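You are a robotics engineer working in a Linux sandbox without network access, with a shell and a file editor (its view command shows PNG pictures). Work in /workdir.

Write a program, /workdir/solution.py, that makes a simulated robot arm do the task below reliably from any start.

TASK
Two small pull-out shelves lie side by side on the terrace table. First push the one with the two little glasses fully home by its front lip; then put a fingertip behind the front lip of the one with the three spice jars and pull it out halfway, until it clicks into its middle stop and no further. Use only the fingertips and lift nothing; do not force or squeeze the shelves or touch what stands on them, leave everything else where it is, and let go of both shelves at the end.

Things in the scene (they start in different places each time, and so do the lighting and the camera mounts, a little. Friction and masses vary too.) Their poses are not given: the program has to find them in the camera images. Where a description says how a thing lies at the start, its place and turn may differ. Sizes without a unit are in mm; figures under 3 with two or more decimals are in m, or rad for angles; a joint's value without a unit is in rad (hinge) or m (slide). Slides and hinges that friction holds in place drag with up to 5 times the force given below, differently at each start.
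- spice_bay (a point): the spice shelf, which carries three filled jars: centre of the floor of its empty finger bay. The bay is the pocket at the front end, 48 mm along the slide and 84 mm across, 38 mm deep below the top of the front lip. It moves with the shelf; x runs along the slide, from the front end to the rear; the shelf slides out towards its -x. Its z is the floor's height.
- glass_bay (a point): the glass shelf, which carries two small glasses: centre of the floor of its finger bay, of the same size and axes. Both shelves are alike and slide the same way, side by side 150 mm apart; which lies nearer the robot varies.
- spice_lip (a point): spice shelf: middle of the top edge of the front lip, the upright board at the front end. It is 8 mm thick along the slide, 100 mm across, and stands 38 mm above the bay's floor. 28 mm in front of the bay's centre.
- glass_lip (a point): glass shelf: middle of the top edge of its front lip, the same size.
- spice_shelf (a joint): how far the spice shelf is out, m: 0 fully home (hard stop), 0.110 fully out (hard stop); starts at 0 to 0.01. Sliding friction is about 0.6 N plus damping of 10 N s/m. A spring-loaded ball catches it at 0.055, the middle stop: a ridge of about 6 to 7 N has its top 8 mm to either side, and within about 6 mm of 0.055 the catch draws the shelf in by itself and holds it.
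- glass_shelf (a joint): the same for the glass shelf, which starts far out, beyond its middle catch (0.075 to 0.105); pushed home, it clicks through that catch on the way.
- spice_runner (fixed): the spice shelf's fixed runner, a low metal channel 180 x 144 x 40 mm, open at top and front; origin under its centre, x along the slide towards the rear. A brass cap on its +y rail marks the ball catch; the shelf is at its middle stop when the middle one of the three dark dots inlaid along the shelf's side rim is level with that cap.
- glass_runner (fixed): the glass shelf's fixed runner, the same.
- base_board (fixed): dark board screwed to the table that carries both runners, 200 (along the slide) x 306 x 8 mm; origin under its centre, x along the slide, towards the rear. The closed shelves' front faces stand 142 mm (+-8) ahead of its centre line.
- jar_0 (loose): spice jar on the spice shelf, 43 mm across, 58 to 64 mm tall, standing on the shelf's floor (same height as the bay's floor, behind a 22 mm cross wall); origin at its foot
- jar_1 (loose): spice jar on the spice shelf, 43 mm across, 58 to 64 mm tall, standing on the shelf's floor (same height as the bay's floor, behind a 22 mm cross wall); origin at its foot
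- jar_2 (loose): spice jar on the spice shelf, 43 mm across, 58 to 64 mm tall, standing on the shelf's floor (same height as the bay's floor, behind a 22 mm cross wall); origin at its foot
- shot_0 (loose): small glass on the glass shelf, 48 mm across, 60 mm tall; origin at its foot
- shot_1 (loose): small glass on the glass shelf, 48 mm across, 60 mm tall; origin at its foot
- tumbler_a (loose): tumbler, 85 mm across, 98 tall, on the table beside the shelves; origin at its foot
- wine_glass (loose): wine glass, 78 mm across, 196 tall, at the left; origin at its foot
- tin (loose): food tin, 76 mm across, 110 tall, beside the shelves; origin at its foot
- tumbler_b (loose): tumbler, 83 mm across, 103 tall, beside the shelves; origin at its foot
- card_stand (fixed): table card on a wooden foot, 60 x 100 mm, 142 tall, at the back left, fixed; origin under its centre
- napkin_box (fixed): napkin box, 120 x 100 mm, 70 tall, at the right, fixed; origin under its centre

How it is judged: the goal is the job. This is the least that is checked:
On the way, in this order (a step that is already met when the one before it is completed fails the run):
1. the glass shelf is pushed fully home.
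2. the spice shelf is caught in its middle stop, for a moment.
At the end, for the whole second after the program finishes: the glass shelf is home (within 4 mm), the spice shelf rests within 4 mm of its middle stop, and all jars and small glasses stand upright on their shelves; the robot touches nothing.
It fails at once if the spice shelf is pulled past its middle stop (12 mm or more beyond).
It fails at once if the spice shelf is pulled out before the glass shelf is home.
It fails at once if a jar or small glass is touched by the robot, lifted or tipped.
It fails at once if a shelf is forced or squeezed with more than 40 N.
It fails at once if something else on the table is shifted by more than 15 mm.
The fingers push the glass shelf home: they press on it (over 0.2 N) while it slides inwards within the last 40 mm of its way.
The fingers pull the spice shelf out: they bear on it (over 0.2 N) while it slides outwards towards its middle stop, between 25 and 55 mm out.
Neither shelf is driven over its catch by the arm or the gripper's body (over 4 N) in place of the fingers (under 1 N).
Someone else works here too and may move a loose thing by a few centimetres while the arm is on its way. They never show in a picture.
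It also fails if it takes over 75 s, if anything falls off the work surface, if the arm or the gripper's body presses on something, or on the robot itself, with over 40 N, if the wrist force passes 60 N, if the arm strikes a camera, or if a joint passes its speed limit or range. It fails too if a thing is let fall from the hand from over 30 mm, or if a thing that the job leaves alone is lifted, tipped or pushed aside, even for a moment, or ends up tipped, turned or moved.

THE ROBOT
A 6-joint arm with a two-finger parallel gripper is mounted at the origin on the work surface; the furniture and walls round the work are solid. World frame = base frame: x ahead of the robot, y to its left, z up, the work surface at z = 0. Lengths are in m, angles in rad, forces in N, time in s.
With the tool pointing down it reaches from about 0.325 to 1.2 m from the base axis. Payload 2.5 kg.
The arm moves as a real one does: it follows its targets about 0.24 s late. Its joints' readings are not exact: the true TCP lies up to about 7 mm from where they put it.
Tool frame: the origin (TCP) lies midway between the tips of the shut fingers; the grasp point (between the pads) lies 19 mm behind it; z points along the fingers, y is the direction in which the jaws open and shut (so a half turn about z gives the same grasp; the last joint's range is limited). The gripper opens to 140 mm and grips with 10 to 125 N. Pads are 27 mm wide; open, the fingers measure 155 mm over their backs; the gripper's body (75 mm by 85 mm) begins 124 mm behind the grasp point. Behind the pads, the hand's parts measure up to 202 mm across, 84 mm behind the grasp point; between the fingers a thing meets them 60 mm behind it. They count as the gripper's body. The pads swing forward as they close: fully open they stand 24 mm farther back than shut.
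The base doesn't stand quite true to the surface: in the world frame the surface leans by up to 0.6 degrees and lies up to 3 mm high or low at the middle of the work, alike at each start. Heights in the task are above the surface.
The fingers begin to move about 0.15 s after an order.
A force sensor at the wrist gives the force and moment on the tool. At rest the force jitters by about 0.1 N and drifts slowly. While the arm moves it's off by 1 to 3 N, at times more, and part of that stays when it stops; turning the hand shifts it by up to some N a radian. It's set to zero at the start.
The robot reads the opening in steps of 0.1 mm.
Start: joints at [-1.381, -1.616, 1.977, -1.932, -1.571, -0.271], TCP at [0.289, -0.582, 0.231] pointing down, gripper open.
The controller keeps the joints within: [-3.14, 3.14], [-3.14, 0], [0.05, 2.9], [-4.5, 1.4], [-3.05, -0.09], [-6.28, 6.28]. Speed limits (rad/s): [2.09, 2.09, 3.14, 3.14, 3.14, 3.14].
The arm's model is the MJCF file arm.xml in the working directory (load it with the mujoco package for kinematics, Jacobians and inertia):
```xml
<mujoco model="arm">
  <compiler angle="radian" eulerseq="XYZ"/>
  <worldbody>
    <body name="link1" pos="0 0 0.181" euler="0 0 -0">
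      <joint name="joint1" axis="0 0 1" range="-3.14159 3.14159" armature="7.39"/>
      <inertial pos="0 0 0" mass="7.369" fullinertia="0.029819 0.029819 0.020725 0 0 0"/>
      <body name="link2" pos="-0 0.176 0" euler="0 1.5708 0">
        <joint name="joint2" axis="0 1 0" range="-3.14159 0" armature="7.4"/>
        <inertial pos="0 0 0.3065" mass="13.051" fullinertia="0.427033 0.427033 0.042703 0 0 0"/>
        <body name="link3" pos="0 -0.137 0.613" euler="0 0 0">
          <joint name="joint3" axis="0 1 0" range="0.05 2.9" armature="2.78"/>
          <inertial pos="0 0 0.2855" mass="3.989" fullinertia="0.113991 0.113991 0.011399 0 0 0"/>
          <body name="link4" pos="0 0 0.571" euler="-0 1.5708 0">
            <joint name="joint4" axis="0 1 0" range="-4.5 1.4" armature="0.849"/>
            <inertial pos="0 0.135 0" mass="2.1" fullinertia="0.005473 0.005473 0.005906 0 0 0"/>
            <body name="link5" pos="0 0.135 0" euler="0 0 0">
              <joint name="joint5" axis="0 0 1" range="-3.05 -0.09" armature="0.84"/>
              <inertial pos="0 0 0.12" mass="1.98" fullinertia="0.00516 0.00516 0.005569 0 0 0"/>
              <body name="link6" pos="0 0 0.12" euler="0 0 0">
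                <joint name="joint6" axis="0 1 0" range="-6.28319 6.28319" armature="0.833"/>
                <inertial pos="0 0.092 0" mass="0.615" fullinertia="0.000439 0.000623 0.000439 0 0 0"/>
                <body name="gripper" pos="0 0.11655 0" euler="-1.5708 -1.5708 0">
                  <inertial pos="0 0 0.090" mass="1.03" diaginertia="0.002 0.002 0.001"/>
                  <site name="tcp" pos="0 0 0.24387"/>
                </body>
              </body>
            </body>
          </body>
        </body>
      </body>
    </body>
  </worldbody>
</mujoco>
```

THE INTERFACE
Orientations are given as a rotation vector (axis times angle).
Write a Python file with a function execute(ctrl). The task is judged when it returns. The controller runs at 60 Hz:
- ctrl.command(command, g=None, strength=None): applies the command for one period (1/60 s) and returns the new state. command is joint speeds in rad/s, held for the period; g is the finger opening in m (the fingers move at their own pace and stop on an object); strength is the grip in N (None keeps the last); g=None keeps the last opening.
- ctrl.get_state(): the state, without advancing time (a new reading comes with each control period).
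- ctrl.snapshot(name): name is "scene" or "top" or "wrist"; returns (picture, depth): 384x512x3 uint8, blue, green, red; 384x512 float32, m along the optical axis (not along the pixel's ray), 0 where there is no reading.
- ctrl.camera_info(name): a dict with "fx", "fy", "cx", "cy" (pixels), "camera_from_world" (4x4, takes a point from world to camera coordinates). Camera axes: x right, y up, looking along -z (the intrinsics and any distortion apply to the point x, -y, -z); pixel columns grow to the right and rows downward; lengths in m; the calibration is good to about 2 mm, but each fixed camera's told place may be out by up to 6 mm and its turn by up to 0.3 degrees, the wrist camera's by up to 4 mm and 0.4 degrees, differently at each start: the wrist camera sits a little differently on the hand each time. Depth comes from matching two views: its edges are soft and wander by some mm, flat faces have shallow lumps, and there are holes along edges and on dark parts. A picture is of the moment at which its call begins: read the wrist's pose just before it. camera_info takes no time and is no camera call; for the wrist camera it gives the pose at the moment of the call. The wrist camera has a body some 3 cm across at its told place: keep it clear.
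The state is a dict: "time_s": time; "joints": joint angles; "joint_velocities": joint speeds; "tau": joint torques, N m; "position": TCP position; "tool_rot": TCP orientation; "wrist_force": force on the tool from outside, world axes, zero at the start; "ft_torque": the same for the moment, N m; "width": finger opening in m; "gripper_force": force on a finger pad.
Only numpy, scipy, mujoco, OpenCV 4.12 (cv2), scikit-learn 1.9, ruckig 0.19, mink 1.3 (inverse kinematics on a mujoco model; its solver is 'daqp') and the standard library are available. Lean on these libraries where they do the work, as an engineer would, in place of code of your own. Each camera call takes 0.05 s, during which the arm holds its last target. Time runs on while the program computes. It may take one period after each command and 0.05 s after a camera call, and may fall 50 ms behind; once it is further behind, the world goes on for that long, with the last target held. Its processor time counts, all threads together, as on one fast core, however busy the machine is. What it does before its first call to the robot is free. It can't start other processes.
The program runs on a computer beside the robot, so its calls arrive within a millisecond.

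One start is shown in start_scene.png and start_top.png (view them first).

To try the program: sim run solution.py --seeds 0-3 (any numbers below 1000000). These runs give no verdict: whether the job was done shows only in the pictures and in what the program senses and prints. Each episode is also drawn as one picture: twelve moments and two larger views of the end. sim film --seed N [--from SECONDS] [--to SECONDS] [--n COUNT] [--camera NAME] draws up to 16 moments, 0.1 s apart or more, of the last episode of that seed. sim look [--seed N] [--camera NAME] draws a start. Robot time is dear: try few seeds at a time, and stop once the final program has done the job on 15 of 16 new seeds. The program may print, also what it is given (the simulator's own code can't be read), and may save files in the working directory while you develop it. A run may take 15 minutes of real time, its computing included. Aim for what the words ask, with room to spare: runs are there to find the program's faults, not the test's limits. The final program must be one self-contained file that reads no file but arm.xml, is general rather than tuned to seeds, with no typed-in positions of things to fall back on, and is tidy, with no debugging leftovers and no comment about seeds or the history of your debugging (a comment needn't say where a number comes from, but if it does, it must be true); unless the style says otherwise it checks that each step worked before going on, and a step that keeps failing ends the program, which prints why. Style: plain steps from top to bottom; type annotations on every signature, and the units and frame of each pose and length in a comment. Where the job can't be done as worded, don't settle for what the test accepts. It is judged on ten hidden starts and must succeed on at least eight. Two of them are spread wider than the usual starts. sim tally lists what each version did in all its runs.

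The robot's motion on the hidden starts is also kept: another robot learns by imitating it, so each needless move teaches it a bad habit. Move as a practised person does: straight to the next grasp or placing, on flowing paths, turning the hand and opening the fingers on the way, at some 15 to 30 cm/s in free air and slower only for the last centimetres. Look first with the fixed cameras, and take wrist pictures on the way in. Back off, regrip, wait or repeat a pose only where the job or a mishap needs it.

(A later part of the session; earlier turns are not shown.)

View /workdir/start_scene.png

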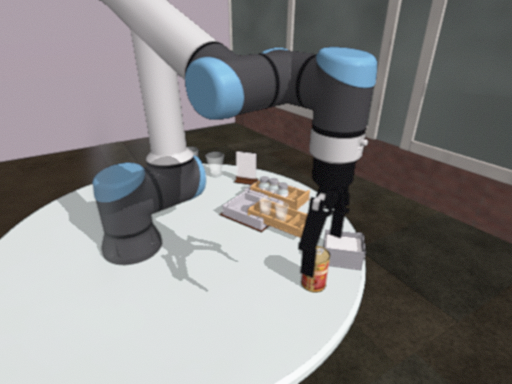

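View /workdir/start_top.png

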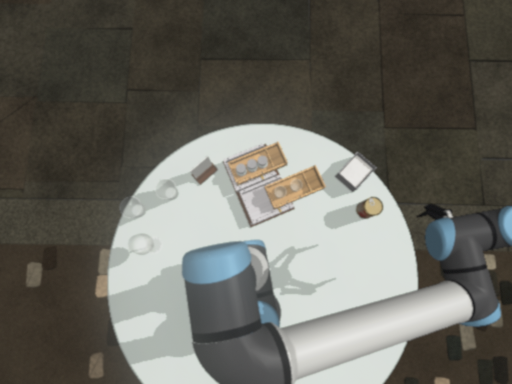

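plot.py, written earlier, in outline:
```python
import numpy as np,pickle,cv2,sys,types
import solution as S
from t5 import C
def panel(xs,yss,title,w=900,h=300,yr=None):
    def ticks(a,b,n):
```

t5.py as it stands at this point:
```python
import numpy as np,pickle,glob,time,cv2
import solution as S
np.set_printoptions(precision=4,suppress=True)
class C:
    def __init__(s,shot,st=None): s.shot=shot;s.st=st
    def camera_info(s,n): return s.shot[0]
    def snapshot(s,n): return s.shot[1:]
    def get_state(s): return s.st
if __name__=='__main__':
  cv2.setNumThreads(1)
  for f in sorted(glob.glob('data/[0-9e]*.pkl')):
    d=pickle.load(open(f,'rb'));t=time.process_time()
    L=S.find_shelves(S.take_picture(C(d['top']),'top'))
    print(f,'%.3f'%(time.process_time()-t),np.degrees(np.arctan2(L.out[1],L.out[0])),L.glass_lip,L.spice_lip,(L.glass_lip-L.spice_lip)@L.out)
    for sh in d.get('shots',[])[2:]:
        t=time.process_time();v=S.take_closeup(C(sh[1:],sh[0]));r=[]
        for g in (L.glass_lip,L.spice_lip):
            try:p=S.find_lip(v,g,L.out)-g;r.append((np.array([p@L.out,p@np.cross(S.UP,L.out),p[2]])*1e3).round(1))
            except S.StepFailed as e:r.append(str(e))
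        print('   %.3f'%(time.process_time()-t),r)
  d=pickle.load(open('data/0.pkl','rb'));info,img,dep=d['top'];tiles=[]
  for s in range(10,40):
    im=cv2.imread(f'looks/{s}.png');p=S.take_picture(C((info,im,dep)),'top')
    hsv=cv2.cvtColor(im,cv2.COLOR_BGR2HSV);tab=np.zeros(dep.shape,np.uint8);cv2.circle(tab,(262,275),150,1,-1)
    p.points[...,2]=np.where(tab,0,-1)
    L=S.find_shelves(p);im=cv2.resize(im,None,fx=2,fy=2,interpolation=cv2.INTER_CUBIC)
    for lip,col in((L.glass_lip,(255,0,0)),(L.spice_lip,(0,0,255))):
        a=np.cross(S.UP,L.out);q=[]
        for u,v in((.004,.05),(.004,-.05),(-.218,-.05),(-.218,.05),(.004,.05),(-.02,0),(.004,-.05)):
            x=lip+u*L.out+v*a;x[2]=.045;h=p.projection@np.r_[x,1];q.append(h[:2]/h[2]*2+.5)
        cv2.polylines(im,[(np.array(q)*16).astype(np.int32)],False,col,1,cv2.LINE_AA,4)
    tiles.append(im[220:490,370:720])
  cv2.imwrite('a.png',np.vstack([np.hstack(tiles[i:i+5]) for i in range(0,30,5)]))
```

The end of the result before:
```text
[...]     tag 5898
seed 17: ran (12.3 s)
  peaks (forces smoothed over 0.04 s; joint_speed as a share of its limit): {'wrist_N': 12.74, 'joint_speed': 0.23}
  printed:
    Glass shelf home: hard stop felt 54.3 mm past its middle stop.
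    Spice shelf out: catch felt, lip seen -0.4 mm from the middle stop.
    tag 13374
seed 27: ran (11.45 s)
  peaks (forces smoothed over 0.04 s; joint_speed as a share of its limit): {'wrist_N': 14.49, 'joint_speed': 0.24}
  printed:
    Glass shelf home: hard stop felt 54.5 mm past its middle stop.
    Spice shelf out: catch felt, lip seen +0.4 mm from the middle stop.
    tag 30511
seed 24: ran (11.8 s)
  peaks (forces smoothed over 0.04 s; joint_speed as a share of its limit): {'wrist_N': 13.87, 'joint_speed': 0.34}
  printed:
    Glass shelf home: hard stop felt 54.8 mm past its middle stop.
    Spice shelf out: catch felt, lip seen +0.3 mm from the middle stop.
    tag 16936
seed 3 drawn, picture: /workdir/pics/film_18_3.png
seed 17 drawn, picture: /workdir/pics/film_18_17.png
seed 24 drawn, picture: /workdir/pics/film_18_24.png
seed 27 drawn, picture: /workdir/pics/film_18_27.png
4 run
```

```bash
cd /workdir; python plot.py 5898 16936; sim tally; sim film --seed 27 --from 2.4 --to 10 --n 16 --camera wrist;  sim film --seed 27 --from 2.4 --to 10 --n 16 --camera scene
```

View /workdir/a.png

View /workdir/pics/film_18_17.png

```text
version 1, grab.py: 6 runs, on seeds 0-5; peak wrist force 0 N, highest fall 0 mm, largest shift of a thing to be left alone 0 mm
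version 2, explore.py: 2 runs, on seeds 14,20; peak wrist force 1 N, highest fall 0 mm, largest shift of a thing to be left alone 0 mm
version 3, dev.py: 2 runs, on seeds 3,14; peak wrist force 21 N, highest fall 0 mm, largest shift of a thing to be left alone 0 mm
version 4, dev.py: 4 runs, on seeds 3,17,20,23; peak wrist force 12 N, highest fall 0 mm, largest shift of a thing to be left alone 0 mm
version 5, dev.py: 4 runs, on seeds 3,17,24,27; peak wrist force 14 N, highest fall 0 mm, largest shift of a thing to be left alone 0 mm
The program as it stands hasn't run.
picture: /workdir/pics/part_0_27.png
picture: /workdir/pics/part_1_27.png
```

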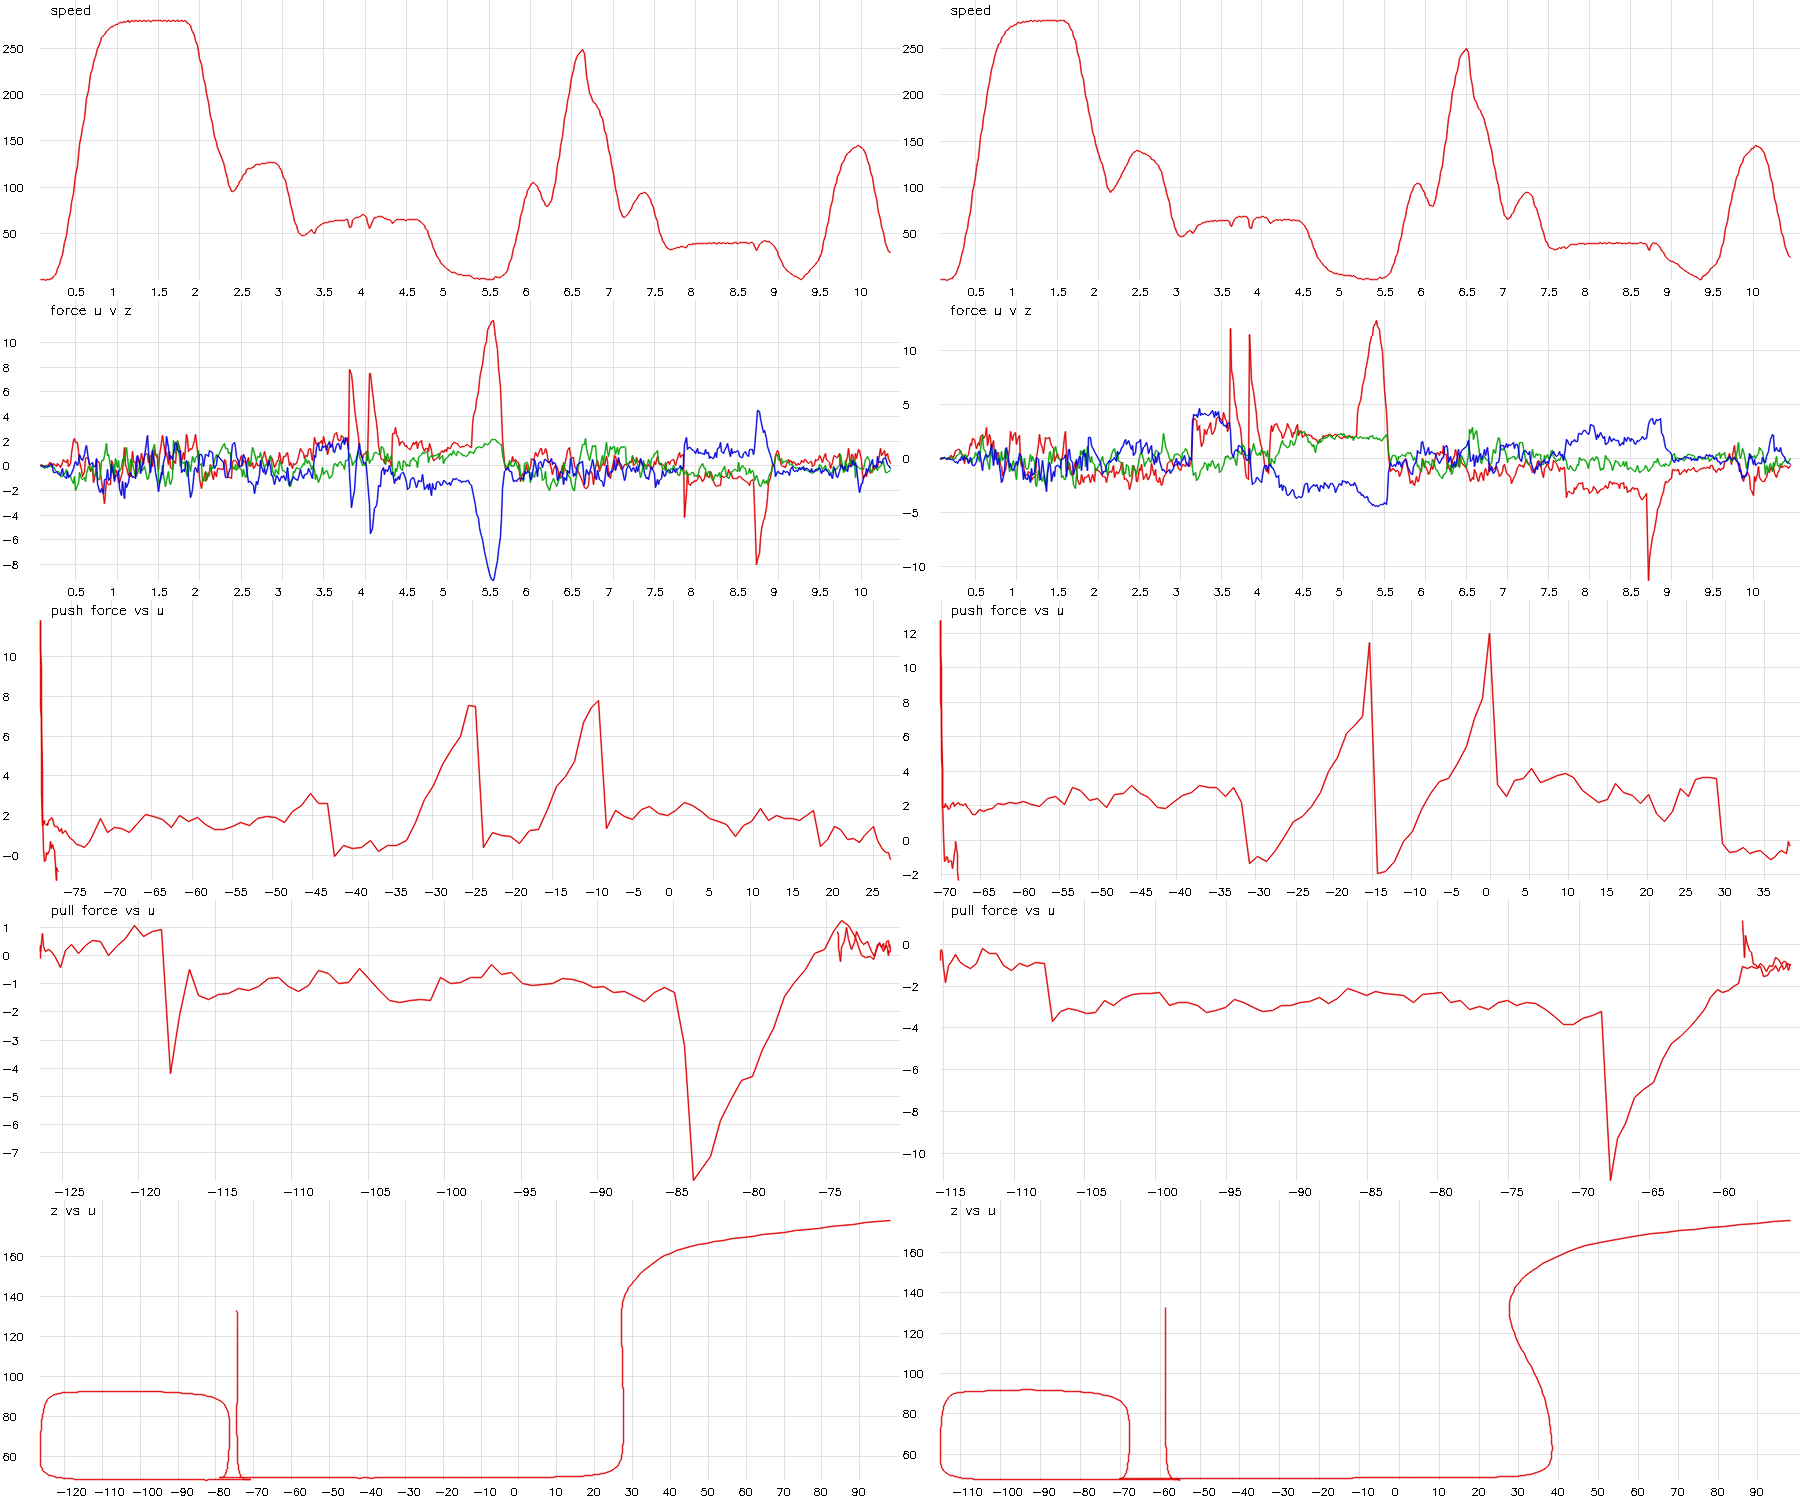

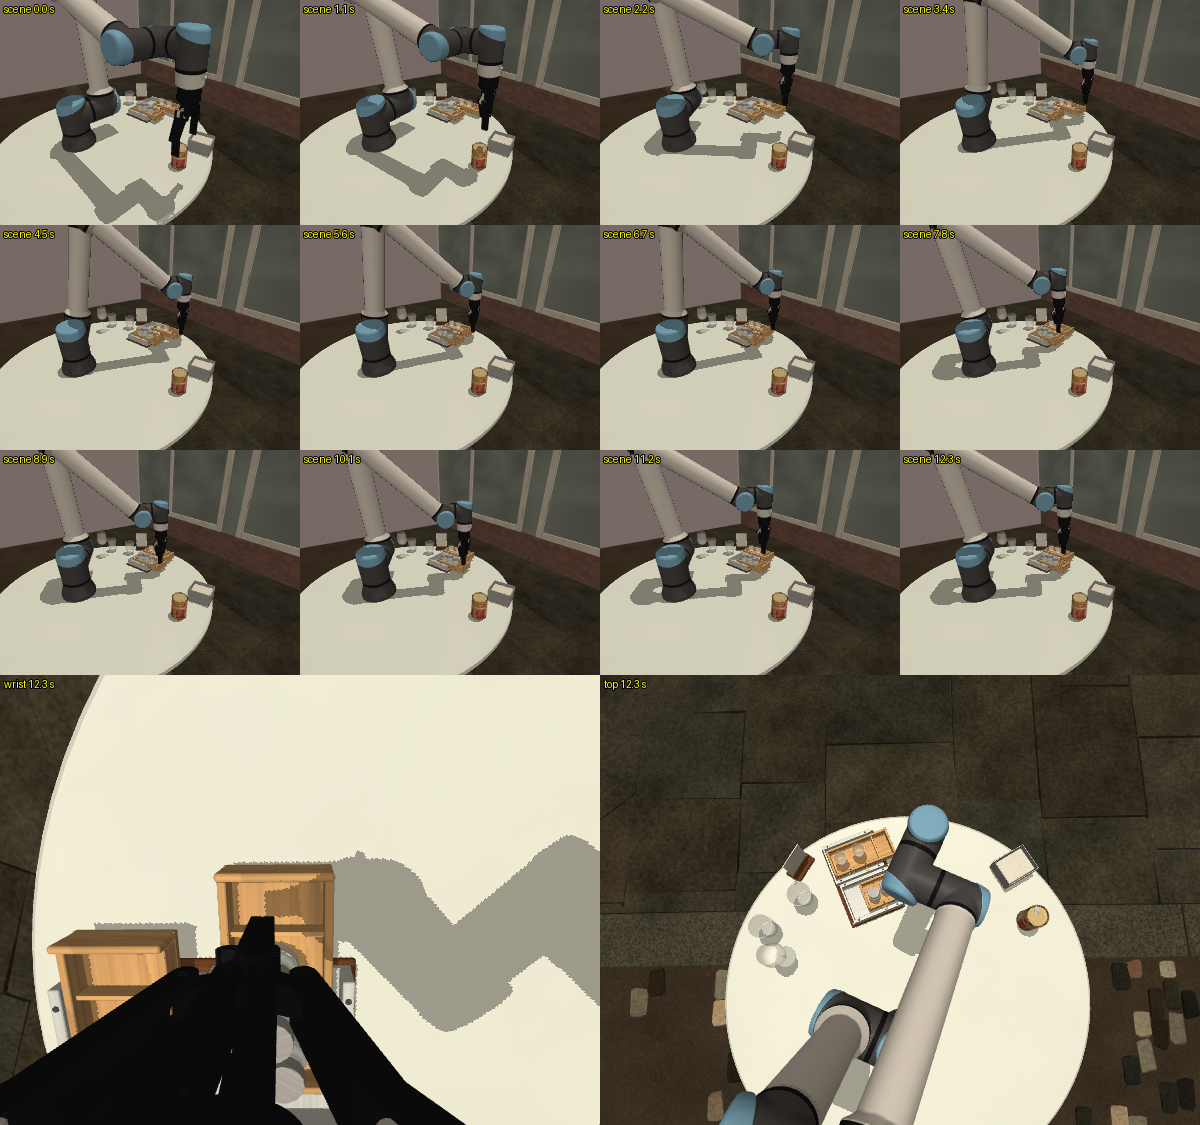

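View /workdir/pics/part_0_27.png

```bash
cd /workdir; cat solution.py
```

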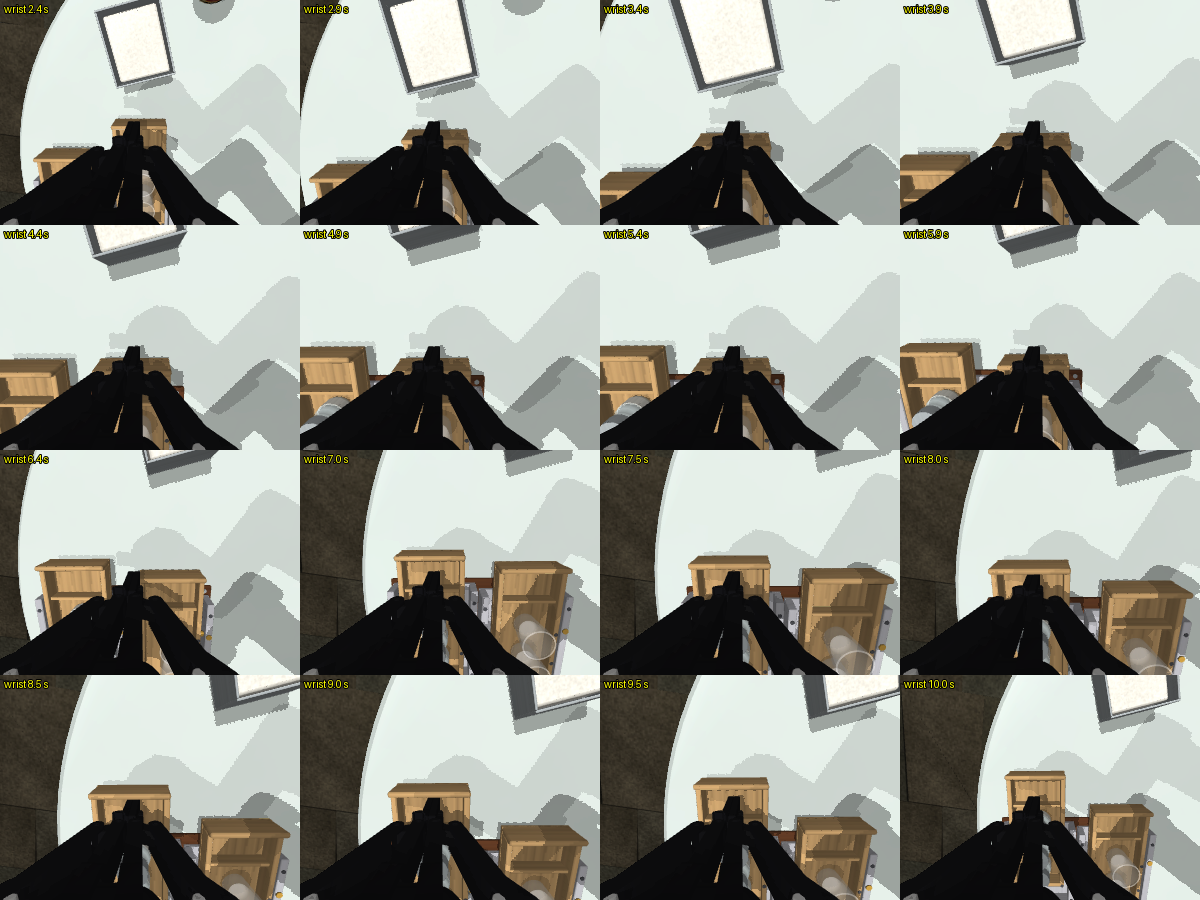

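```text
"""Push the glass shelf home, then pull the spice shelf out to its middle stop.

Lengths are in m, angles in rad, forces in N, times in s. Points and directions are in the world
(base) frame unless a comment says otherwise. "Out" is the way the shelves slide out; "across" is
a quarter turn anticlockwise from it. The hand works shut and pointing down, its x axis pointing
out, so the pads' inner edge pushes, their outer edge pulls and the wrist camera faces the lips.
"""
from dataclasses import dataclass
from typing import Any, Callable, TypeVar

import cv2
import mink
import mujoco
import numpy as np
from ruckig import InputParameter, OutputParameter, Ruckig
from scipy.ndimage import map_coordinates, median_filter
from scipy.optimize import least_squares
from scipy.spatial.transform import Rotation

PERIOD = 1 / 60                # s, control period
UP = np.array([0.0, 0.0, 1.0])
TRIES = 3                      # per step
Result = TypeVar("Result")

# The shelves and the fingers, m.
SHELF_LENGTH = 0.222           # along the slide
SHELF_WIDTH = 0.100            # across
SHELF_SPACING = 0.150          # across, centre to centre
OUTLINE_HEIGHT = 0.045         # mean height of a shelf's outline above the table
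LIP_HEIGHT = 0.0675            # top of the lip above the table
LIP_HALF = 0.004               # half the lip's thickness along the slide
MIDDLE_STOP = 0.055            # out from home
GLASS_START = (0.075, 0.105)   # out from home, least and most
SPICE_START = (0.0, 0.010)     # out from home, least and most
RIDGE_LENGTH = 0.0155          # along the slide, of the ridge on either side of the middle stop
PAD_HALF = 0.0135              # TCP to the pads' edge, along tool x
TOUCH = LIP_HALF + PAD_HALF    # TCP to the lip's middle, along the slide, when they touch

# Errors along the slide, m.
LIP_BIAS = 0.0018              # the wrist picture puts a lip this much too far out
DOUBT = 0.004                  # allowed for in a place that has been seen close up or felt

# The path, m.
HOVER = 0.095                  # TCP above the lip's top on the way in
HOP = 0.025                    # TCP above the lip's top between the shelves
LEAVE = 0.070                  # TCP above the lip's top at the end
BITE = 0.018                   # TCP below the lip's top while pushing or pulling
GAP = 0.008                    # pad to lip, along the slide, while going down
EASE = 0.004                   # along the slide, off the lip before going up

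# Speeds, m/s.
TRAVEL_SPEED = 0.28
NEAR_SPEED = 0.15
PUSH_SPEED = 0.065
PULL_SPEED = 0.04
CREEP_SPEED = 0.004            # onto the hard stop: the arm is stiff and follows late

# Forces, N.
STOP_FORCE = 4.5               # rise that marks the hard stop
JAM_FORCE = 25.0               # wrist force that ends any move

MODEL = mujoco.MjModel.from_xml_path("arm.xml")


class StepFailed(Exception):
    """A step did not work; the message says why."""


# ---------------------------------------------------------------- seeing

@dataclass
class Picture:
    """A colour and depth picture with its camera."""
    colour: np.ndarray         # rows x columns x (blue, green, red)
    points: np.ndarray         # rows x columns x 3, world, m; NaN where there is no depth
    projection: np.ndarray     # 3 x 4, world point in m to homogeneous (column, row)


@dataclass
class Shelf:
    """What is known of a shelf. A "place" is a TCP position measured along `way`, m."""
    lip: np.ndarray            # middle of the lip's top edge, world, m
    out: np.ndarray            # level unit vector, world
    way: np.ndarray            # the way it is to be moved: `out` or its opposite
    stop: float | None = None  # place at which the fingers have it at its middle stop
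    doubt: float = np.inf      # most by which `stop` may be wrong, m

    def touch(self) -> float:
        """The place at which the fingers meet the lip."""
        return float(self.lip @ self.way) - TOUCH

    def expect_stop(self, start: tuple[float, float]) -> None:
        """On first sight, guess `stop` from how far out the shelf starts (least and most, m)."""
        if self.stop is None:
            self.stop = self.touch() + abs(np.mean(start) - MIDDLE_STOP)
            self.doubt = np.ptp(start) / 2 + DOUBT

    def follow(self, tcp: np.ndarray) -> None:
        """Move the lip on as far as fingers at `tcp` (world, m) have driven it."""
        self.lip = self.lip + max(0.0, tcp @ self.way - self.touch()) * self.way


def level_axes(yaw: float) -> tuple[np.ndarray, np.ndarray]:
    """The level unit vectors at `yaw` (rad from world x) and a quarter turn on from it."""
    return np.array([np.cos(yaw), np.sin(yaw), 0.0]), np.array([-np.sin(yaw), np.cos(yaw), 0.0])


def take_picture(ctrl: Any, name: str) -> Picture:
    """Take a picture with the named camera and lift its depth into the world frame."""
    info = ctrl.camera_info(name)
    colour, depth = ctrl.snapshot(name)
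    lens = np.array([[info["fx"], 0, -info["cx"]], [0, -info["fy"], -info["cy"]], [0, 0, -1]])
    projection = lens @ np.asarray(info["camera_from_world"])[:3]
    rows, columns = np.indices(depth.shape, dtype=np.float32)
    depth = np.where(depth > 0, depth, np.float32("nan"))
    lift = np.linalg.inv(np.vstack([projection, [0, 0, 0, 1]]))[:3]
    points = cv2.transform(cv2.merge([columns * depth, rows * depth, depth]), lift)
    return Picture(colour, points, projection)


def wood_mask(picture: Picture) -> np.ndarray:
    """Pixels of the shelves' colour, with the light's tint judged from the white table."""
    on_table = np.abs(picture.points[::8, ::8, 2]) < 0.02
    if on_table.sum() < 50:
        raise StepFailed("the table is not in the picture")
    white = np.median(picture.colour[::8, ::8][on_table], axis=0) + 1.0
    balanced = cv2.transform(picture.colour, np.diag(200.0 / white))
    return cv2.inRange(cv2.cvtColor(balanced, cv2.COLOR_BGR2HSV), (9, 60, 35), (27, 200, 255)) > 0


def find_shelves(ctrl: Any) -> tuple[Shelf, Shelf]:
    """The glass shelf and the spice shelf: two wooden rectangles in the top picture."""
    picture = take_picture(ctrl, "top")
    height = picture.points[..., 2]                      # world z, m
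    wood = (wood_mask(picture) & ~(height < -0.02) & ~(height > 0.10)).astype(np.float32)
    to_pixel = picture.projection @ np.array([[1, 0, 0], [0, 1, 0], [0, 0, OUTLINE_HEIGHT], [0, 0, 1]])
    densest = np.linalg.solve(to_pixel, [*cv2.minMaxLoc(cv2.blur(wood, (41, 41)))[3], 1.0])
    centre = densest[:2] / densest[2]                    # world x, y, m

    # Match the pair of rectangles in plan views drawn at every turn.
    cell, size = 0.005, 150                              # m per cell, cells per side
    length, width, spacing, stagger = 45, 21, 30, 27     # cells; stagger is the most there can be
    best = (-np.inf, np.zeros(4))
    for yaw in np.radians(np.arange(0, 180, 3)):
        axes = np.array(level_axes(yaw))[:, :2].T * cell
        to_world = np.vstack([np.c_[axes, centre - axes @ [size / 2, size / 2]], [0, 0, 1]])
        plan = cv2.warpPerspective(wood, to_pixel @ to_world, (size, size),
                                   flags=cv2.INTER_LINEAR | cv2.WARP_INVERSE_MAP)
        inside = cv2.boxFilter(plan, -1, (length, width), normalize=False)
        around = cv2.boxFilter(plan, -1, (length + 6, width + 6), normalize=False) - inside
        match = (inside - around) / (length * width)
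        pair = match[:-spacing] + cv2.dilate(match[spacing:], np.ones((1, 2 * stagger + 1), np.uint8))
        _, score, _, (column, row) = cv2.minMaxLoc(pair)
        if score > best[0]:
            partner = np.where(np.abs(np.arange(size) - column) <= stagger, match[row + spacing], -1).argmax()
            best = (score, np.array([*(to_world @ [column, row, 1])[:2], yaw, (partner - column) * cell]))
    if best[0] < 0.8:
        raise StepFailed("no pair of wooden shelves in the top picture")

    # A fit is the first shelf's centre (world x, y, m), the slide's yaw (rad) and the second
    # shelf's stagger along the slide (m). Spots are (along, across) from a shelf's centre, m.
    soft = cv2.GaussianBlur(wood, (0, 0), 1.2)

    def centres(fit: np.ndarray) -> np.ndarray:
        along, across = level_axes(fit[2])
        first = np.array([fit[0], fit[1], LIP_HEIGHT])
        return np.array([first, first + fit[3] * along + SHELF_SPACING * across])

    def wood_at(fit: np.ndarray, spots: np.ndarray) -> np.ndarray:
        places = (centres(fit)[:, None] + spots @ np.array(level_axes(fit[2]))).reshape(-1, 3)
        pixels = to_pixel @ np.c_[places[:, :2], np.ones(len(places))].T
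        return map_coordinates(soft, pixels[1::-1] / pixels[2], order=1)

    half = np.array([SHELF_LENGTH, SHELF_WIDTH]) / 2
    outline = half * np.array([(t, side) for side in (-1, 1) for t in np.linspace(-0.92, 0.92, 40)]
                              + [(end, t) for end in (-1, 1) for t in np.linspace(-0.8, 0.8, 16)])

    def off_edge(fit: np.ndarray) -> np.ndarray:
        return wood_at(fit, outline) - 0.5

    fit = least_squares(off_edge, best[1], x_scale=[1, 1, 10, 1], loss="soft_l1", f_scale=0.2, max_nfev=20).x

    # The fronts are the ends with nothing standing in them; the glass shelf is further out.
    end = np.array([(u, v) for u in np.linspace(0.055, 0.095, 6) for v in np.linspace(-0.03, 0.03, 7)])
    out = level_axes(fit[2])[0] * (1 if wood_at(fit, end).mean() > wood_at(fit, -end).mean() else -1)
    lips = centres(fit) + (half[0] - LIP_HALF) * out     # world, m
    spice, glass = lips[np.argsort(lips @ out)]
    if (glass - spice) @ out < 0.03:
        raise StepFailed("neither shelf stands well out beyond the other")
    return Shelf(glass, out, -out), Shelf(spice, out, out)


@dataclass
class Closeup:
    """What the wrist camera sees beyond the fingertips."""
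    points: np.ndarray         # n x 3, world, m
    wood: np.ndarray           # n, true for the points on wood


def take_closeup(ctrl: Any) -> Closeup:
    """Take a wrist picture; the pads' edge in it gives the camera's mounting error along tool x."""
    state = ctrl.get_state()
    picture = take_picture(ctrl, "wrist")
    tool = Rotation.from_rotvec(state["tool_rot"]).as_matrix()
    local = cv2.transform(picture.points, np.c_[tool.T, -tool.T @ state["position"]])   # tool frame, m
    x, y, z = cv2.split(local)
    pad_edge = x[(np.abs(x - PAD_HALF) < 0.009) & (np.abs(y) < 0.005) & (np.abs(z + 0.026) < 0.018)]
    if len(pad_edge) < 30:
        raise StepFailed("the shut fingers are not in the wrist picture")
    hand = cv2.dilate((z < 0.004).astype(np.uint8), np.ones((9, 9), np.uint8)) > 0      # with its soft rim
    keep = np.isfinite(z) & ~hand
    shift = ((PAD_HALF - np.median(pad_edge)) * tool[:, 0]).astype(np.float32)          # world, m
    return Closeup(picture.points[keep] + shift, wood_mask(picture)[keep])


def relative_to(points: np.ndarray, origin: np.ndarray, out: np.ndarray) -> np.ndarray:
    """World points as (out, across, up) from `origin`, m."""
    return (points - origin) @ np.array([out, np.cross(UP, out), UP]).T


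def find_lip(view: Closeup, guess: np.ndarray, out: np.ndarray) -> np.ndarray:
    """The middle of the top edge of the lip near `guess` (both world, m)."""
    foot = guess * [1, 1, 0]                             # world, m; heights below are from here
    around = relative_to(view.points[::7], foot, out)
    table = around[(np.abs(around - [0.05, 0.0, 0.0]) < [0.09, 0.16, 0.018]).all(axis=1), 2]
    if len(table) < 30:
        raise StepFailed("the table in front of the lip is hidden")
    top = np.median(table) + LIP_HEIGHT
    wood = relative_to(view.points[view.wood], foot, out)
    edge = wood[(np.abs(wood - [0.0, 0.0, top]) < [0.035, 0.075, 0.0065]).all(axis=1)]
    if len(edge):
        edge = edge[np.abs(edge[:, 0] - np.median(edge[:, 0])) < 2 * LIP_HALF]
    if len(edge) < 60:
        raise StepFailed("the lip is not in sight")
    ends = np.percentile(edge[:, 1], [1, 99])            # across, m; the fingers may hide one
    middle = ends.mean() if ends[1] - ends[0] > 0.85 * SHELF_WIDTH else 0.0
    return foot + (edge[:, 0].mean() - LIP_BIAS) * out + middle * np.cross(UP, out) + top * UP


def free_spot(view: Closeup, spot: np.ndarray, out: np.ndarray) -> np.ndarray:
    """The TCP `spot` in front of a lip (world, m), moved along the lip if something crowds it."""
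    near = relative_to(view.points[::3], spot, out)      # from the spot, m
    near = near[(near[:, 0] > -PAD_HALF) & (near[:, 0] < 0.06) & (near[:, 2] > -0.005)]
    half_hand = np.where(near[:, 2:] < 0.045, [PAD_HALF, 0.008], [0.020, 0.045])    # (out, across), m
    for clearance in (0.010, 0.003):                     # m
        for side in (0.0, 0.015, -0.015, 0.03, -0.03):   # across, m
            if (np.abs(near[:, :2] - [0.0, side]) < half_hand + clearance).all(axis=1).sum() < 4:
                return spot + side * np.cross(UP, out)
    raise StepFailed("there is no room for the fingers in front of the glass shelf")


# ---------------------------------------------------------------- moving and feeling

class Leg:
    """A straight, jerk-limited change of (x, y, z in m, yaw in rad), world."""

    def __init__(self, change: np.ndarray, speed: float) -> None:
        self.length = max(float(np.linalg.norm(change[:3])), 0.25 * abs(change[3]), 1e-6)   # m
        self.direction = change / self.length
        self.finished = False
        self.planner, self.now, self.next = Ruckig(1, PERIOD), InputParameter(1), OutputParameter(1)
        self.now.max_velocity, self.now.max_acceleration, self.now.max_jerk = [speed], [0.7], [5.0]

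    def advance(self) -> np.ndarray:
        """This period's share of the change; `length` may be altered on the way."""
        self.now.target_position = [self.length]
        self.planner.update(self.now, self.next)
        step = self.next.new_position[0] - self.now.current_position[0]      # m
        self.next.pass_to_input(self.now)
        self.finished = self.next.time >= self.next.trajectory.duration
        return step * self.direction


class Arm:
    """Moves the shut, downward hand along legs; legs that overlap add up to a rounded corner."""

    def __init__(self, ctrl: Any) -> None:
        self.ctrl = ctrl
        self.state = ctrl.get_state()
        self.task = mink.FrameTask("tcp", "site", position_cost=1.0, orientation_cost=1.0)
        self.joints = mink.Configuration(MODEL)          # the joints' targets, rad
        self.joints.update(np.asarray(self.state["joints"]))
        tool = Rotation.from_rotvec(self.state["tool_rot"]).as_matrix()
        self.target = np.r_[self.tcp, np.arctan2(tool[1, 0], tool[0, 0])]   # world x, y, z (m), yaw (rad)
        self.end = self.target.copy()                    # the target once all legs are done
        self.legs: list[Leg] = []
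        self.idle = 0.0                                  # s since the last leg ended
        self.force = np.zeros(3)                         # smoothed wrist force, world, N
        self.guarded = True                              # whether a jam ends the move
        self.trace: list[np.ndarray] = []                # per period: TCP (m) and wrist force (N), world

    @property
    def tcp(self) -> np.ndarray:
        """Where the TCP is, world, m."""
        return np.asarray(self.state["position"])

    @property
    def goal(self) -> np.ndarray:
        """Where the TCP is heading, world, m."""
        return self.end[:3].copy()

    def head_for(self, point: np.ndarray, speed: float, yaw: float | None = None) -> None:
        """Start a leg to `point` (world, m) at `speed` (m/s), turning tool x to `yaw` (world, rad)."""
        turn = 0.0 if yaw is None else (yaw - self.end[3] + np.pi) % (2 * np.pi) - np.pi
        change = np.r_[point - self.goal, turn]
        self.legs.append(Leg(change, speed))
        self.end = self.end + change

    def slide_to(self, place: float, way: np.ndarray, speed: float) -> None:
        """Head for `place` (m) along `way` (world unit vector), by the running leg if it goes that way."""
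        further = place - self.goal @ way                # m
        if self.legs and self.legs[-1].direction[:3] @ way > 0.999999:
            self.legs[-1].length += further
            self.end[:3] += further * way
        elif abs(further) > 1e-5:
            self.head_for(self.goal + further * way, speed)

    def halt(self) -> None:
        """Drop all legs."""
        self.legs, self.end = [], self.target.copy()

    def tick(self) -> None:
        """Run one control period."""
        self.idle = 0.0 if self.legs else self.idle + PERIOD
        self.target = self.target + sum(leg.advance() for leg in self.legs)
        self.legs = [leg for leg in self.legs if not leg.finished]
        turn = mink.SO3.from_rpy_radians(np.pi, 0.0, self.target[3])
        self.task.set_target(mink.SE3.from_rotation_and_translation(turn, self.target[:3]))
        speeds = mink.solve_ik(self.joints, [self.task], PERIOD, "daqp", damping=1e-6)
        speeds /= max(1.0, np.abs(speeds).max() / 1.6)   # rad/s, below every joint's limit
        self.joints.integrate_inplace(speeds, PERIOD)
        self.state = self.ctrl.command(speeds, g=0.0, strength=40.0)
        self.trace.append(np.array([self.tcp, self.state["wrist_force"]]))
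        self.force += 0.5 * (self.state["wrist_force"] - self.force)
        if self.guarded and np.linalg.norm(self.force) > JAM_FORCE:
            raise StepFailed(f"the fingers met something hard at {self.tcp.round(3)}")
        if self.idle > 1.0:
            raise StepFailed("the arm did not get where it was sent")

    def flow(self, blend: float) -> None:
        """Run until the target is within `blend` (m) of the goal: the time to start the next leg."""
        while np.linalg.norm(self.goal - self.target[:3]) > blend:
            self.tick()

    def arrive(self, within: float, level: bool = False) -> None:
        """Run until the TCP itself is `within` (m) of the goal, seen from above if `level`."""
        while np.linalg.norm((self.goal - self.tcp)[:2 if level else 3]) > within:
            self.tick()

    def back_off(self) -> None:
        """After a mishap, give way to any force and rise clear of the shelves."""
        self.halt()
        self.guarded = False
        pressure = np.linalg.norm(self.force)            # N
        if pressure > 2 * STOP_FORCE:
            self.head_for(self.tcp + EASE * self.force / pressure, NEAR_SPEED)
            self.flow(0.001)
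        self.head_for(np.r_[self.goal[:2], max(self.goal[2], LIP_HEIGHT + HOVER)], NEAR_SPEED)
        self.arrive(0.005)
        self.guarded = True


def feel_catch(arm: Arm, shelf: Shelf) -> float | None:
    """The place (m) of the shelf's middle stop as felt so far; None if it has not been felt.

    Each of the catch's two ridges resists at once and then less and less, so the force over the
    way is a sawtooth whose second tooth starts at the stop.
    """
    places, force = (np.array(arm.trace) @ shelf.way).T  # m, N
    near = places > shelf.stop - shelf.doubt - RIDGE_LENGTH - 0.008
    if near.sum() < 8:
        return None
    resistance = median_filter(-force[near], 3, mode="mirror")      # N, without the knocks of contact
    stops = shelf.stop + np.arange(-shelf.doubt, shelf.doubt, 0.0002)
    past = places[near] - stops[:, None] + RIDGE_LENGTH  # m past the first ridge's foot
    teeth = np.maximum(1 - (past % RIDGE_LENGTH) / 0.0085, -0.3) * ((past >= 0) & (past < 2 * RIDGE_LENGTH))
    teeth -= teeth.mean(axis=1, keepdims=True)
    size = np.linalg.norm(teeth, axis=1) + 1e-9
    match = teeth @ resistance / size                    # N
    best = match.argmax()
    tooth_height = match[best] / size[best]              # N
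    return float(stops[best]) if tooth_height > 3.5 and match[best] > 7.0 else None


def slide_by_feel(arm: Arm, shelf: Shelf, blind: float, beyond: float, speed: float) -> bool:
    """Slide the shelf at `speed` (m/s) to `beyond` (m) past its middle stop, feeling for that stop.

    Until the catch is felt the fingers head for the place `blind` (m). True if it was felt.
    """
    arm.trace.clear()
    arm.slide_to(max(blind, arm.goal @ shelf.way), shelf.way, speed)
    arm.flow(0.012)
    felt = None
    while arm.legs:
        arm.tick()
        felt = feel_catch(arm, shelf) or felt
        if felt is not None:
            arm.slide_to(felt + beyond, shelf.way, speed)
    if felt is not None:
        shelf.stop, shelf.doubt = felt, DOUBT
    return felt is not None


def creep_to_hard_stop(arm: Arm, shelf: Shelf, limit: float) -> None:
    """Push on slowly, at most to the place `limit` (m), until the force rises."""
    arm.slide_to(limit, shelf.way, CREEP_SPEED)
    while np.linalg.norm(arm.target[:3] - arm.tcp) > 0.003:
        arm.tick()
    sliding = -arm.force @ shelf.way                     # N
    while -arm.force @ shelf.way < sliding + STOP_FORCE:
        if not arm.legs:
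            raise StepFailed("the hard stop was not felt")
        arm.tick()
        sliding = min(sliding, -arm.force @ shelf.way)
    arm.halt()


def let_go(arm: Arm, shelf: Shelf, height: float) -> None:
    """Ease the fingers off the lip and start them rising to `height` (m) above its top."""
    arm.head_for(arm.goal - EASE * shelf.way, NEAR_SPEED)
    arm.flow(EASE - 0.001)
    arm.head_for(arm.goal + (BITE + height) * UP, NEAR_SPEED)


# ---------------------------------------------------------------- the job

def push_glass_home(arm: Arm, glass: Shelf, spice: Shelf) -> None:
    """Push the glass shelf by its lip, through its catch and gently onto its hard stop."""
    # Come down in front of the lip, correcting the aim from a wrist picture on the way.
    stand_off = (TOUCH + GAP) * glass.out                # lip to TCP, world, m
    arm.head_for(glass.lip + stand_off + HOVER * UP, TRAVEL_SPEED, np.arctan2(glass.out[1], glass.out[0]))
    arm.flow(0.04)
    arm.head_for(glass.lip + stand_off - BITE * UP, 0.85 * NEAR_SPEED)
    arm.arrive(0.018, level=True)
    view = take_closeup(arm.ctrl)
    error = find_lip(view, glass.lip, glass.out) - glass.lip        # world, m
    glass.lip, spice.lip = glass.lip + error, spice.lip + error
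    glass.expect_stop(GLASS_START)
    arm.head_for(free_spot(view, glass.lip + stand_off - BITE * UP, glass.out), NEAR_SPEED)
    arm.flow(0.006)

    # Push. The catch, felt in passing, tells where home is, so only the very end need be slow.
    home, doubt = glass.stop + MIDDLE_STOP, glass.doubt  # place, m
    try:
        slide_by_feel(arm, glass, home - doubt, MIDDLE_STOP - 0.0015, PUSH_SPEED)
        creep_to_hard_stop(arm, glass, home + doubt + DOUBT)
    finally:
        glass.follow(arm.tcp)
    print(f"Glass shelf home: hard stop felt {1000 * (glass.touch() - glass.stop):.1f} mm past its middle stop.")
    let_go(arm, glass, HOP)
    arm.flow(0.018)


def pull_spice_to_stop(arm: Arm, spice: Shelf) -> None:
    """Pull the spice shelf by its lip until the catch draws it in, let go and look at it."""
    # Come down behind the lip, correcting the aim from a wrist picture on the way.
    stand_off = -(TOUCH + GAP) * spice.out               # lip to TCP, world, m
    arm.head_for(spice.lip + stand_off + HOP * UP, TRAVEL_SPEED)
    arm.arrive(0.10, level=True)
    spice.lip = find_lip(take_closeup(arm.ctrl), spice.lip, spice.out)
    spice.expect_stop(SPICE_START)
    arm.head_for(spice.lip + stand_off + HOP * UP, NEAR_SPEED)
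    arm.flow(0.010)
    arm.head_for(spice.lip + stand_off - BITE * UP, 0.7 * NEAR_SPEED)
    arm.flow(0.004)

    # Pull over the ridge and end just short of the stop: the catch does the rest.
    try:
        felt = slide_by_feel(arm, spice, spice.stop, -0.002, PULL_SPEED)
        arm.arrive(0.001)
    finally:
        spice.follow(arm.tcp)
    let_go(arm, spice, LEAVE)
    arm.arrive(0.003)

    spice.lip = find_lip(take_closeup(arm.ctrl), spice.lip, spice.out)
    miss = spice.touch() - spice.stop                    # m beyond the middle stop
    report = f"catch {'felt' if felt else 'not felt'}, lip seen {1000 * miss:+.1f} mm from the middle stop"
    if abs(miss) > spice.doubt:
        raise StepFailed(report)
    print(f"Spice shelf out: {report}.")


def attempt(arm: Arm, name: str, step: Callable[..., Result], *arguments: Any) -> Result:
    """Run a step, backing off and trying again if it fails."""
    for _ in range(TRIES):
        try:
            return step(*arguments)
        except StepFailed as failure:
            print(f"Trouble {name}: {failure}.")
            arm.back_off()
    raise StepFailed(f"{name} failed {TRIES} times")


def execute(ctrl: Any) -> None:
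    """Do the job, or stop clear of the shelves and say why not."""
    arm = Arm(ctrl)
    try:
        glass, spice = attempt(arm, "finding the shelves", find_shelves, ctrl)
        attempt(arm, "pushing the glass shelf home", push_glass_home, arm, glass, spice)
        attempt(arm, "pulling the spice shelf out", pull_spice_to_stop, arm, spice)
    except StepFailed as failure:
        print(f"Stopped: {failure}.")
```

```bash
cd /workdir; python - <<'E'
s=open('solution.py').read()
def rep(a,b):
    global s
    assert s.count(a)==1,a
    s=s.replace(a,b)
def cut(a,b,new):
    global s
    i=s.index(a);j=s.index(b,i) if b else len(s)
    s=s[:i]+new+s[j:]
cut('def find_shelves','@dataclass\nclass Closeup','''def match_pair(wood: np.ndarray, to_pixel: np.ndarray) -> np.ndarray:
    """A rough fit of two side-by-side rectangles to a wood mask, from plan views at every turn.

    `to_pixel` takes homogeneous world (x, y) in m to the mask. A fit is the first shelf's centre
    (world x, y, m), the slide's yaw (world, rad) and the second shelf's stagger along it (m).
    """
    densest = np.linalg.solve(to_pixel, [*cv2.minMaxLoc(cv2.blur(wood, (41, 41)))[3], 1.0])
    centre = densest[:2] / densest[2]                    # of the plan views, world x, y, m
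    cell, size = 0.005, 150                              # m per cell, cells per side
    length, width, spacing, stagger = 45, 21, 30, 27     # cells; stagger is the most there can be
    best_score, best_fit = 0.8, None                     # a perfect pair scores 2
    for yaw in np.radians(np.arange(0, 180, 3)):
        axes = np.array(level_axes(yaw))[:, :2].T * cell
        to_world = np.vstack([np.c_[axes, centre - axes @ [size / 2, size / 2]], [0, 0, 1]])
        plan = cv2.warpPerspective(wood, to_pixel @ to_world, (size, size),
                                   flags=cv2.INTER_LINEAR | cv2.WARP_INVERSE_MAP)
        inside = cv2.boxFilter(plan, -1, (length, width), normalize=False)
        around = cv2.boxFilter(plan, -1, (length + 6, width + 6), normalize=False) - inside
        match = (inside - around) / (length * width)
        pair = match[:-spacing] + cv2.dilate(match[spacing:], np.ones((1, 2 * stagger + 1), np.uint8))
        _, score, _, (column, row) = cv2.minMaxLoc(pair)
        if score > best_score:
            offsets = np.arange(size) - column
            offset = offsets[np.where(np.abs(offsets) <= stagger, match[row + spacing], -1).argmax()]
            best_score, best_fit = score, np.r_[(to_world @ [column, row, 1])[:2], yaw, offset * cell]
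    if best_fit is None:
        raise StepFailed("no pair of wooden shelves in the top picture")
    return best_fit


def find_shelves(ctrl: Any) -> tuple[Shelf, Shelf]:
    """The glass shelf and the spice shelf, from the top picture."""
    picture = take_picture(ctrl, "top")
    height = picture.points[..., 2]                      # world z, m
    wood = (wood_mask(picture) & ~(height < -0.02) & ~(height > 0.10)).astype(np.float32)
    soft = cv2.GaussianBlur(wood, (0, 0), 1.2)
    to_pixel = picture.projection @ np.array([[1, 0, 0], [0, 1, 0], [0, 0, OUTLINE_HEIGHT], [0, 0, 1]])

    # Spots on a shelf: (along, across) from its centre, m.
    half = np.array([SHELF_LENGTH, SHELF_WIDTH]) / 2
    outline = half * np.array([(t, side) for side in (-1, 1) for t in np.linspace(-0.92, 0.92, 40)]
                              + [(end, t) for end in (-1, 1) for t in np.linspace(-0.8, 0.8, 16)])
    bay = np.array([(u, v) for u in np.linspace(0.055, 0.095, 6) for v in np.linspace(-0.03, 0.03, 7)])

    def centres(fit: np.ndarray) -> np.ndarray:
        """Both shelves' centres at the height of their lips, world, m."""
        along, across = level_axes(fit[2])
        first = np.array([fit[0], fit[1], LIP_HEIGHT])
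        return np.array([first, first + fit[3] * along + SHELF_SPACING * across])

    def wood_at(fit: np.ndarray, spots: np.ndarray) -> np.ndarray:
        """The share of wood at the spots on both shelves."""
        points = (centres(fit)[:, None] + spots @ np.array(level_axes(fit[2]))).reshape(-1, 3)
        pixels = to_pixel @ np.c_[points[:, :2], np.ones(len(points))].T
        return map_coordinates(soft, pixels[1::-1] / pixels[2], order=1)

    def off_edge(fit: np.ndarray) -> np.ndarray:
        """Zero where the outline runs along the wood's edge."""
        return wood_at(fit, outline) - 0.5

    fit = least_squares(off_edge, match_pair(wood, to_pixel), x_scale=[1, 1, 10, 1],
                        loss="soft_l1", f_scale=0.2, max_nfev=20).x

    # The fronts are the ends with nothing standing in them; the glass shelf is further out.
    out = level_axes(fit[2])[0] * (1 if wood_at(fit, bay).mean() > wood_at(fit, -bay).mean() else -1)
    lips = centres(fit) + (half[0] - LIP_HALF) * out     # world, m
    spice, glass = lips[np.argsort(lips @ out)]
    if (glass - spice) @ out < 0.03:
        raise StepFailed("neither shelf stands well out beyond the other")
    return Shelf(glass, out, -out), Shelf(spice, out, out)


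''')
rep('strength=40.0','strength=GRIP')
rep('STOP_FORCE = 4.5 ','GRIP = 20.0                    # keeps the fingers shut\nSTOP_FORCE = 4.5 ')
rep('(9, 60, 35), (27, 200, 255)','(9, 60, 35), (29, 200, 255)')
rep('''    foot = guess * [1, 1, 0]                             # world, m; heights below are from here
    around = relative_to(view.points[::7], foot, out)
''','''    foot = guess * [1, 1, 0]                             # world, m
    around = relative_to(view.points[::7], foot, out)    # this and all below: from the foot, m
''')
rep('''    half_hand = np.where(near[:, 2:] < 0.045, [PAD_HALF, 0.008], [0.020, 0.045])    # (out, across), m
''','''    # Half the hand's size (out, across; m) at each point's height: the pads, then the linkage.
    half_hand = np.where(near[:, 2:] < 0.045, [PAD_HALF, 0.008], [0.020, 0.045])
''')
rep('''        self.direction = change / self.length
''','''        self.direction = change / self.length            # change per m of length
''')
rep('''        self.now.max_velocity, self.now.max_acceleration, self.now.max_jerk = [speed], [0.7], [5.0]
''','''        self.now.max_velocity = [speed]                  # m/s
        self.now.max_acceleration = [0.7]                # m/s^2
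        self.now.max_jerk = [5.0]                        # m/s^3
''')
rep('''    arm.slide_to(limit, shelf.way, CREEP_SPEED)
    while''','''    arm.slide_to(limit, shelf.way, CREEP_SPEED)
    # The force is only trusted once the arm has caught up with its target and is slow.
    while''')
rep('''    stops = shelf.stop + np.arange(-shelf.doubt, shelf.doubt, 0.0002)
''','''    stops = shelf.stop + np.arange(-shelf.doubt, shelf.doubt, 0.0002)       # places to try, m
''')
rep('''    on_table = np.abs(picture.points[::8, ::8, 2]) < 0.02
''','''    on_table = np.abs(picture.points[::8, ::8, 2]) < 0.02       # world z, m
''')
rep('''    let_go(arm, spice, LEAVE)
    arm.arrive(0.003)

''','''    let_go(arm, spice, LEAVE)
    arm.arrive(0.003)

    # Check that it has stayed in the stop.
''')
open('solution.py','w').write(s)
E
cat > t10.py <<'E'
from plot import *
import glob
src=open('solution.py').read()
src=src.replace("    return best_fit","    DBG['score']=best_score;return best_fit").replace("    lips = centres(fit)","    DBG['bay']=abs(wood_at(fit,bay).mean()-wood_at(fit,-bay).mean())\n    lips = centres(fit)").replace("    ends = np.percentile","    DBG['n']=len(edge);DBG['tab']=len(table)\n    ends = np.percentile").replace("    return cv2.inRange(","    DBG['hsv']=cv2.cvtColor(balanced, cv2.COLOR_BGR2HSV)\n    return cv2.inRange(").replace("    hand = cv2.dilate","    DBG['pad']=(len(pad_edge),round(float(np.median(pad_edge))*1e3,1))\n    hand = cv2.dilate")
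M=types.ModuleType('m');sys.modules['m']=M;M.DBG=D={};exec(src,M.__dict__)
for f in sorted(glob.glob('data/r_*')):
    d=pickle.load(open(f,'rb'));G,P=M.find_shelves(C(d['shots'][0][2:]));o='%.2f %.2f'%(D['score'],D['bay'])
    sh=d['shots'][1][1:];v=M.take_closeup(C(sh[1:],sh[0]));e=M.find_lip(v,G.lip,G.out)-G.lip
    m=M.wood_mask(M.take_picture(C(sh[1:]),'w'))&(sh[3]<.5)&(sh[3]>0)
    print(f,o,D['n'],D['tab'],D['pad'],(M.relative_to(e,0,G.out)*1e3).round(1),np.percentile(D['hsv'][m],[10,50,90],axis=0).T.ravel())
d=pickle.load(open('data/0.pkl','rb'));info,img,dep=d['top'];tp=M.take_picture;r=[]
for s in range(10,40):
    im=cv2.imread(f'looks/{s}.png');p=tp(C((info,im,dep)),'top');tab=np.zeros(dep.shape,np.uint8);cv2.circle(tab,(262,275),150,1,-1);p.points[...,2]=np.where(tab,0,-1)
    M.take_picture=lambda c,n:p;G,P=M.find_shelves(None);m=M.wood_mask(p)&(tab>0)
    r.append((D['score'],D['bay'],np.degrees(np.arctan2(G.out[1],G.out[0])),*np.median(D['hsv'][m],0)))
print(np.min(r,0),np.max(r,0))
E
python t10.py
cat > fault.txt <<'E'


_tc, _fc, _cr, _n = take_closeup, feel_catch, creep_to_hard_stop, {"pic": 0, "creep": 0}
def take_closeup(ctrl):
    _n["pic"] += 1
    v = _tc(ctrl)
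    if _n["pic"] in FAIL_PICS: v.wood[:] = False
    return v
def creep_to_hard_stop(arm, shelf, limit):
    _n["creep"] += 1
    return _cr(arm, shelf, arm.goal @ shelf.way + 0.0002 if _n["creep"] in FAIL_CREEP else limit)
def feel_catch(arm, shelf):
    return None if NUMB else _fc(arm, shelf)
E
(cat solution.py fault.txt; echo 'FAIL_PICS,FAIL_CREEP,NUMB=(1,4,6),(1,),False') > f1.py; (cat solution.py fault.txt; echo 'FAIL_PICS,FAIL_CREEP,NUMB=(),(),True') > f2.py
sim run f1.py --seeds 11; sim run f2.py --seeds 12
```

```text
data/r_13374.pkl 1.59 0.41 413 3408 (203, 15.5) [11.6  5.6 -2. ] [ 14.  15.  16. 124. 131. 136.  86. 124. 187.]
data/r_13443.pkl 1.53 0.42 373 3841 (210, 12.7) [2.6 1.7 0.1] [ 14.  16.  19.  96. 121. 134.  97. 163. 187.]
data/r_16936.pkl 1.52 0.41 441 4920 (227, 15.8) [13.2 14.4 -1.6] [ 17.  19.  21.  98. 131. 149.  64. 143. 200.]
data/r_30511.pkl 1.55 0.39 388 4218 (224, 13.6) [ 6.2 -6.2 -2.3] [ 14.  15.  16. 110. 134. 144.  74. 106. 177.]
data/r_35112.pkl 1.48 0.40 378 4022 (187, 11.8) [ 2.9 -0.5  2.8] [ 15.  17.  19.  97. 132. 148.  77. 103. 151.]
data/r_4096.pkl 1.56 0.43 453 3208 (254, 10.9) [15.4  2.6 -2.3] [ 13.  15.  16.  85. 114. 128.  81. 100. 114.]
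data/r_5898.pkl 1.51 0.42 388 4539 (274, 12.6) [ 1.8 -1.1 -0.5] [ 14.  15.  16. 104. 127. 134.  93. 110. 204.]
[   1.4533    0.3277 -122.0356   14.       83.      121.    ] [  1.5762   0.4963 -67.8233  20.     106.     190.    ]
seed 11: ran (21.25 s)
  peaks (forces smoothed over 0.04 s; joint_speed as a share of its limit): {'wrist_N': 9.96, 'joint_speed': 0.25}
  printed:
    Trouble pushing the glass shelf home: the lip is not in sight.
    Trouble pushing the glass shelf home: the hard stop was not felt.
    Glass shelf home: hard stop felt 54.8 mm past its middle stop.
    Trouble pulling the spice shelf out: the lip is not in sight.
    Trouble pulling the spice shelf out: the lip is not in sight.
    Spice shelf out: catch not felt, lip seen -0.1 mm from the middle stop.
seed 11 drawn, picture: /workdir/pics/film_19_11.png
1 run
seed 12: ran (15.57 s)
  peaks (forces smoothed over 0.04 s; joint_speed as a share of its limit): {'wrist_N': 13.81, 'joint_speed': 0.3}
  printed:
    Glass shelf home: hard stop felt 54.0 mm past its middle stop.
    Spice shelf out: catch not felt, lip seen +1.8 mm from the middle stop.
seed 12 drawn, picture: /workdir/pics/film_20_12.png
1 run
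```

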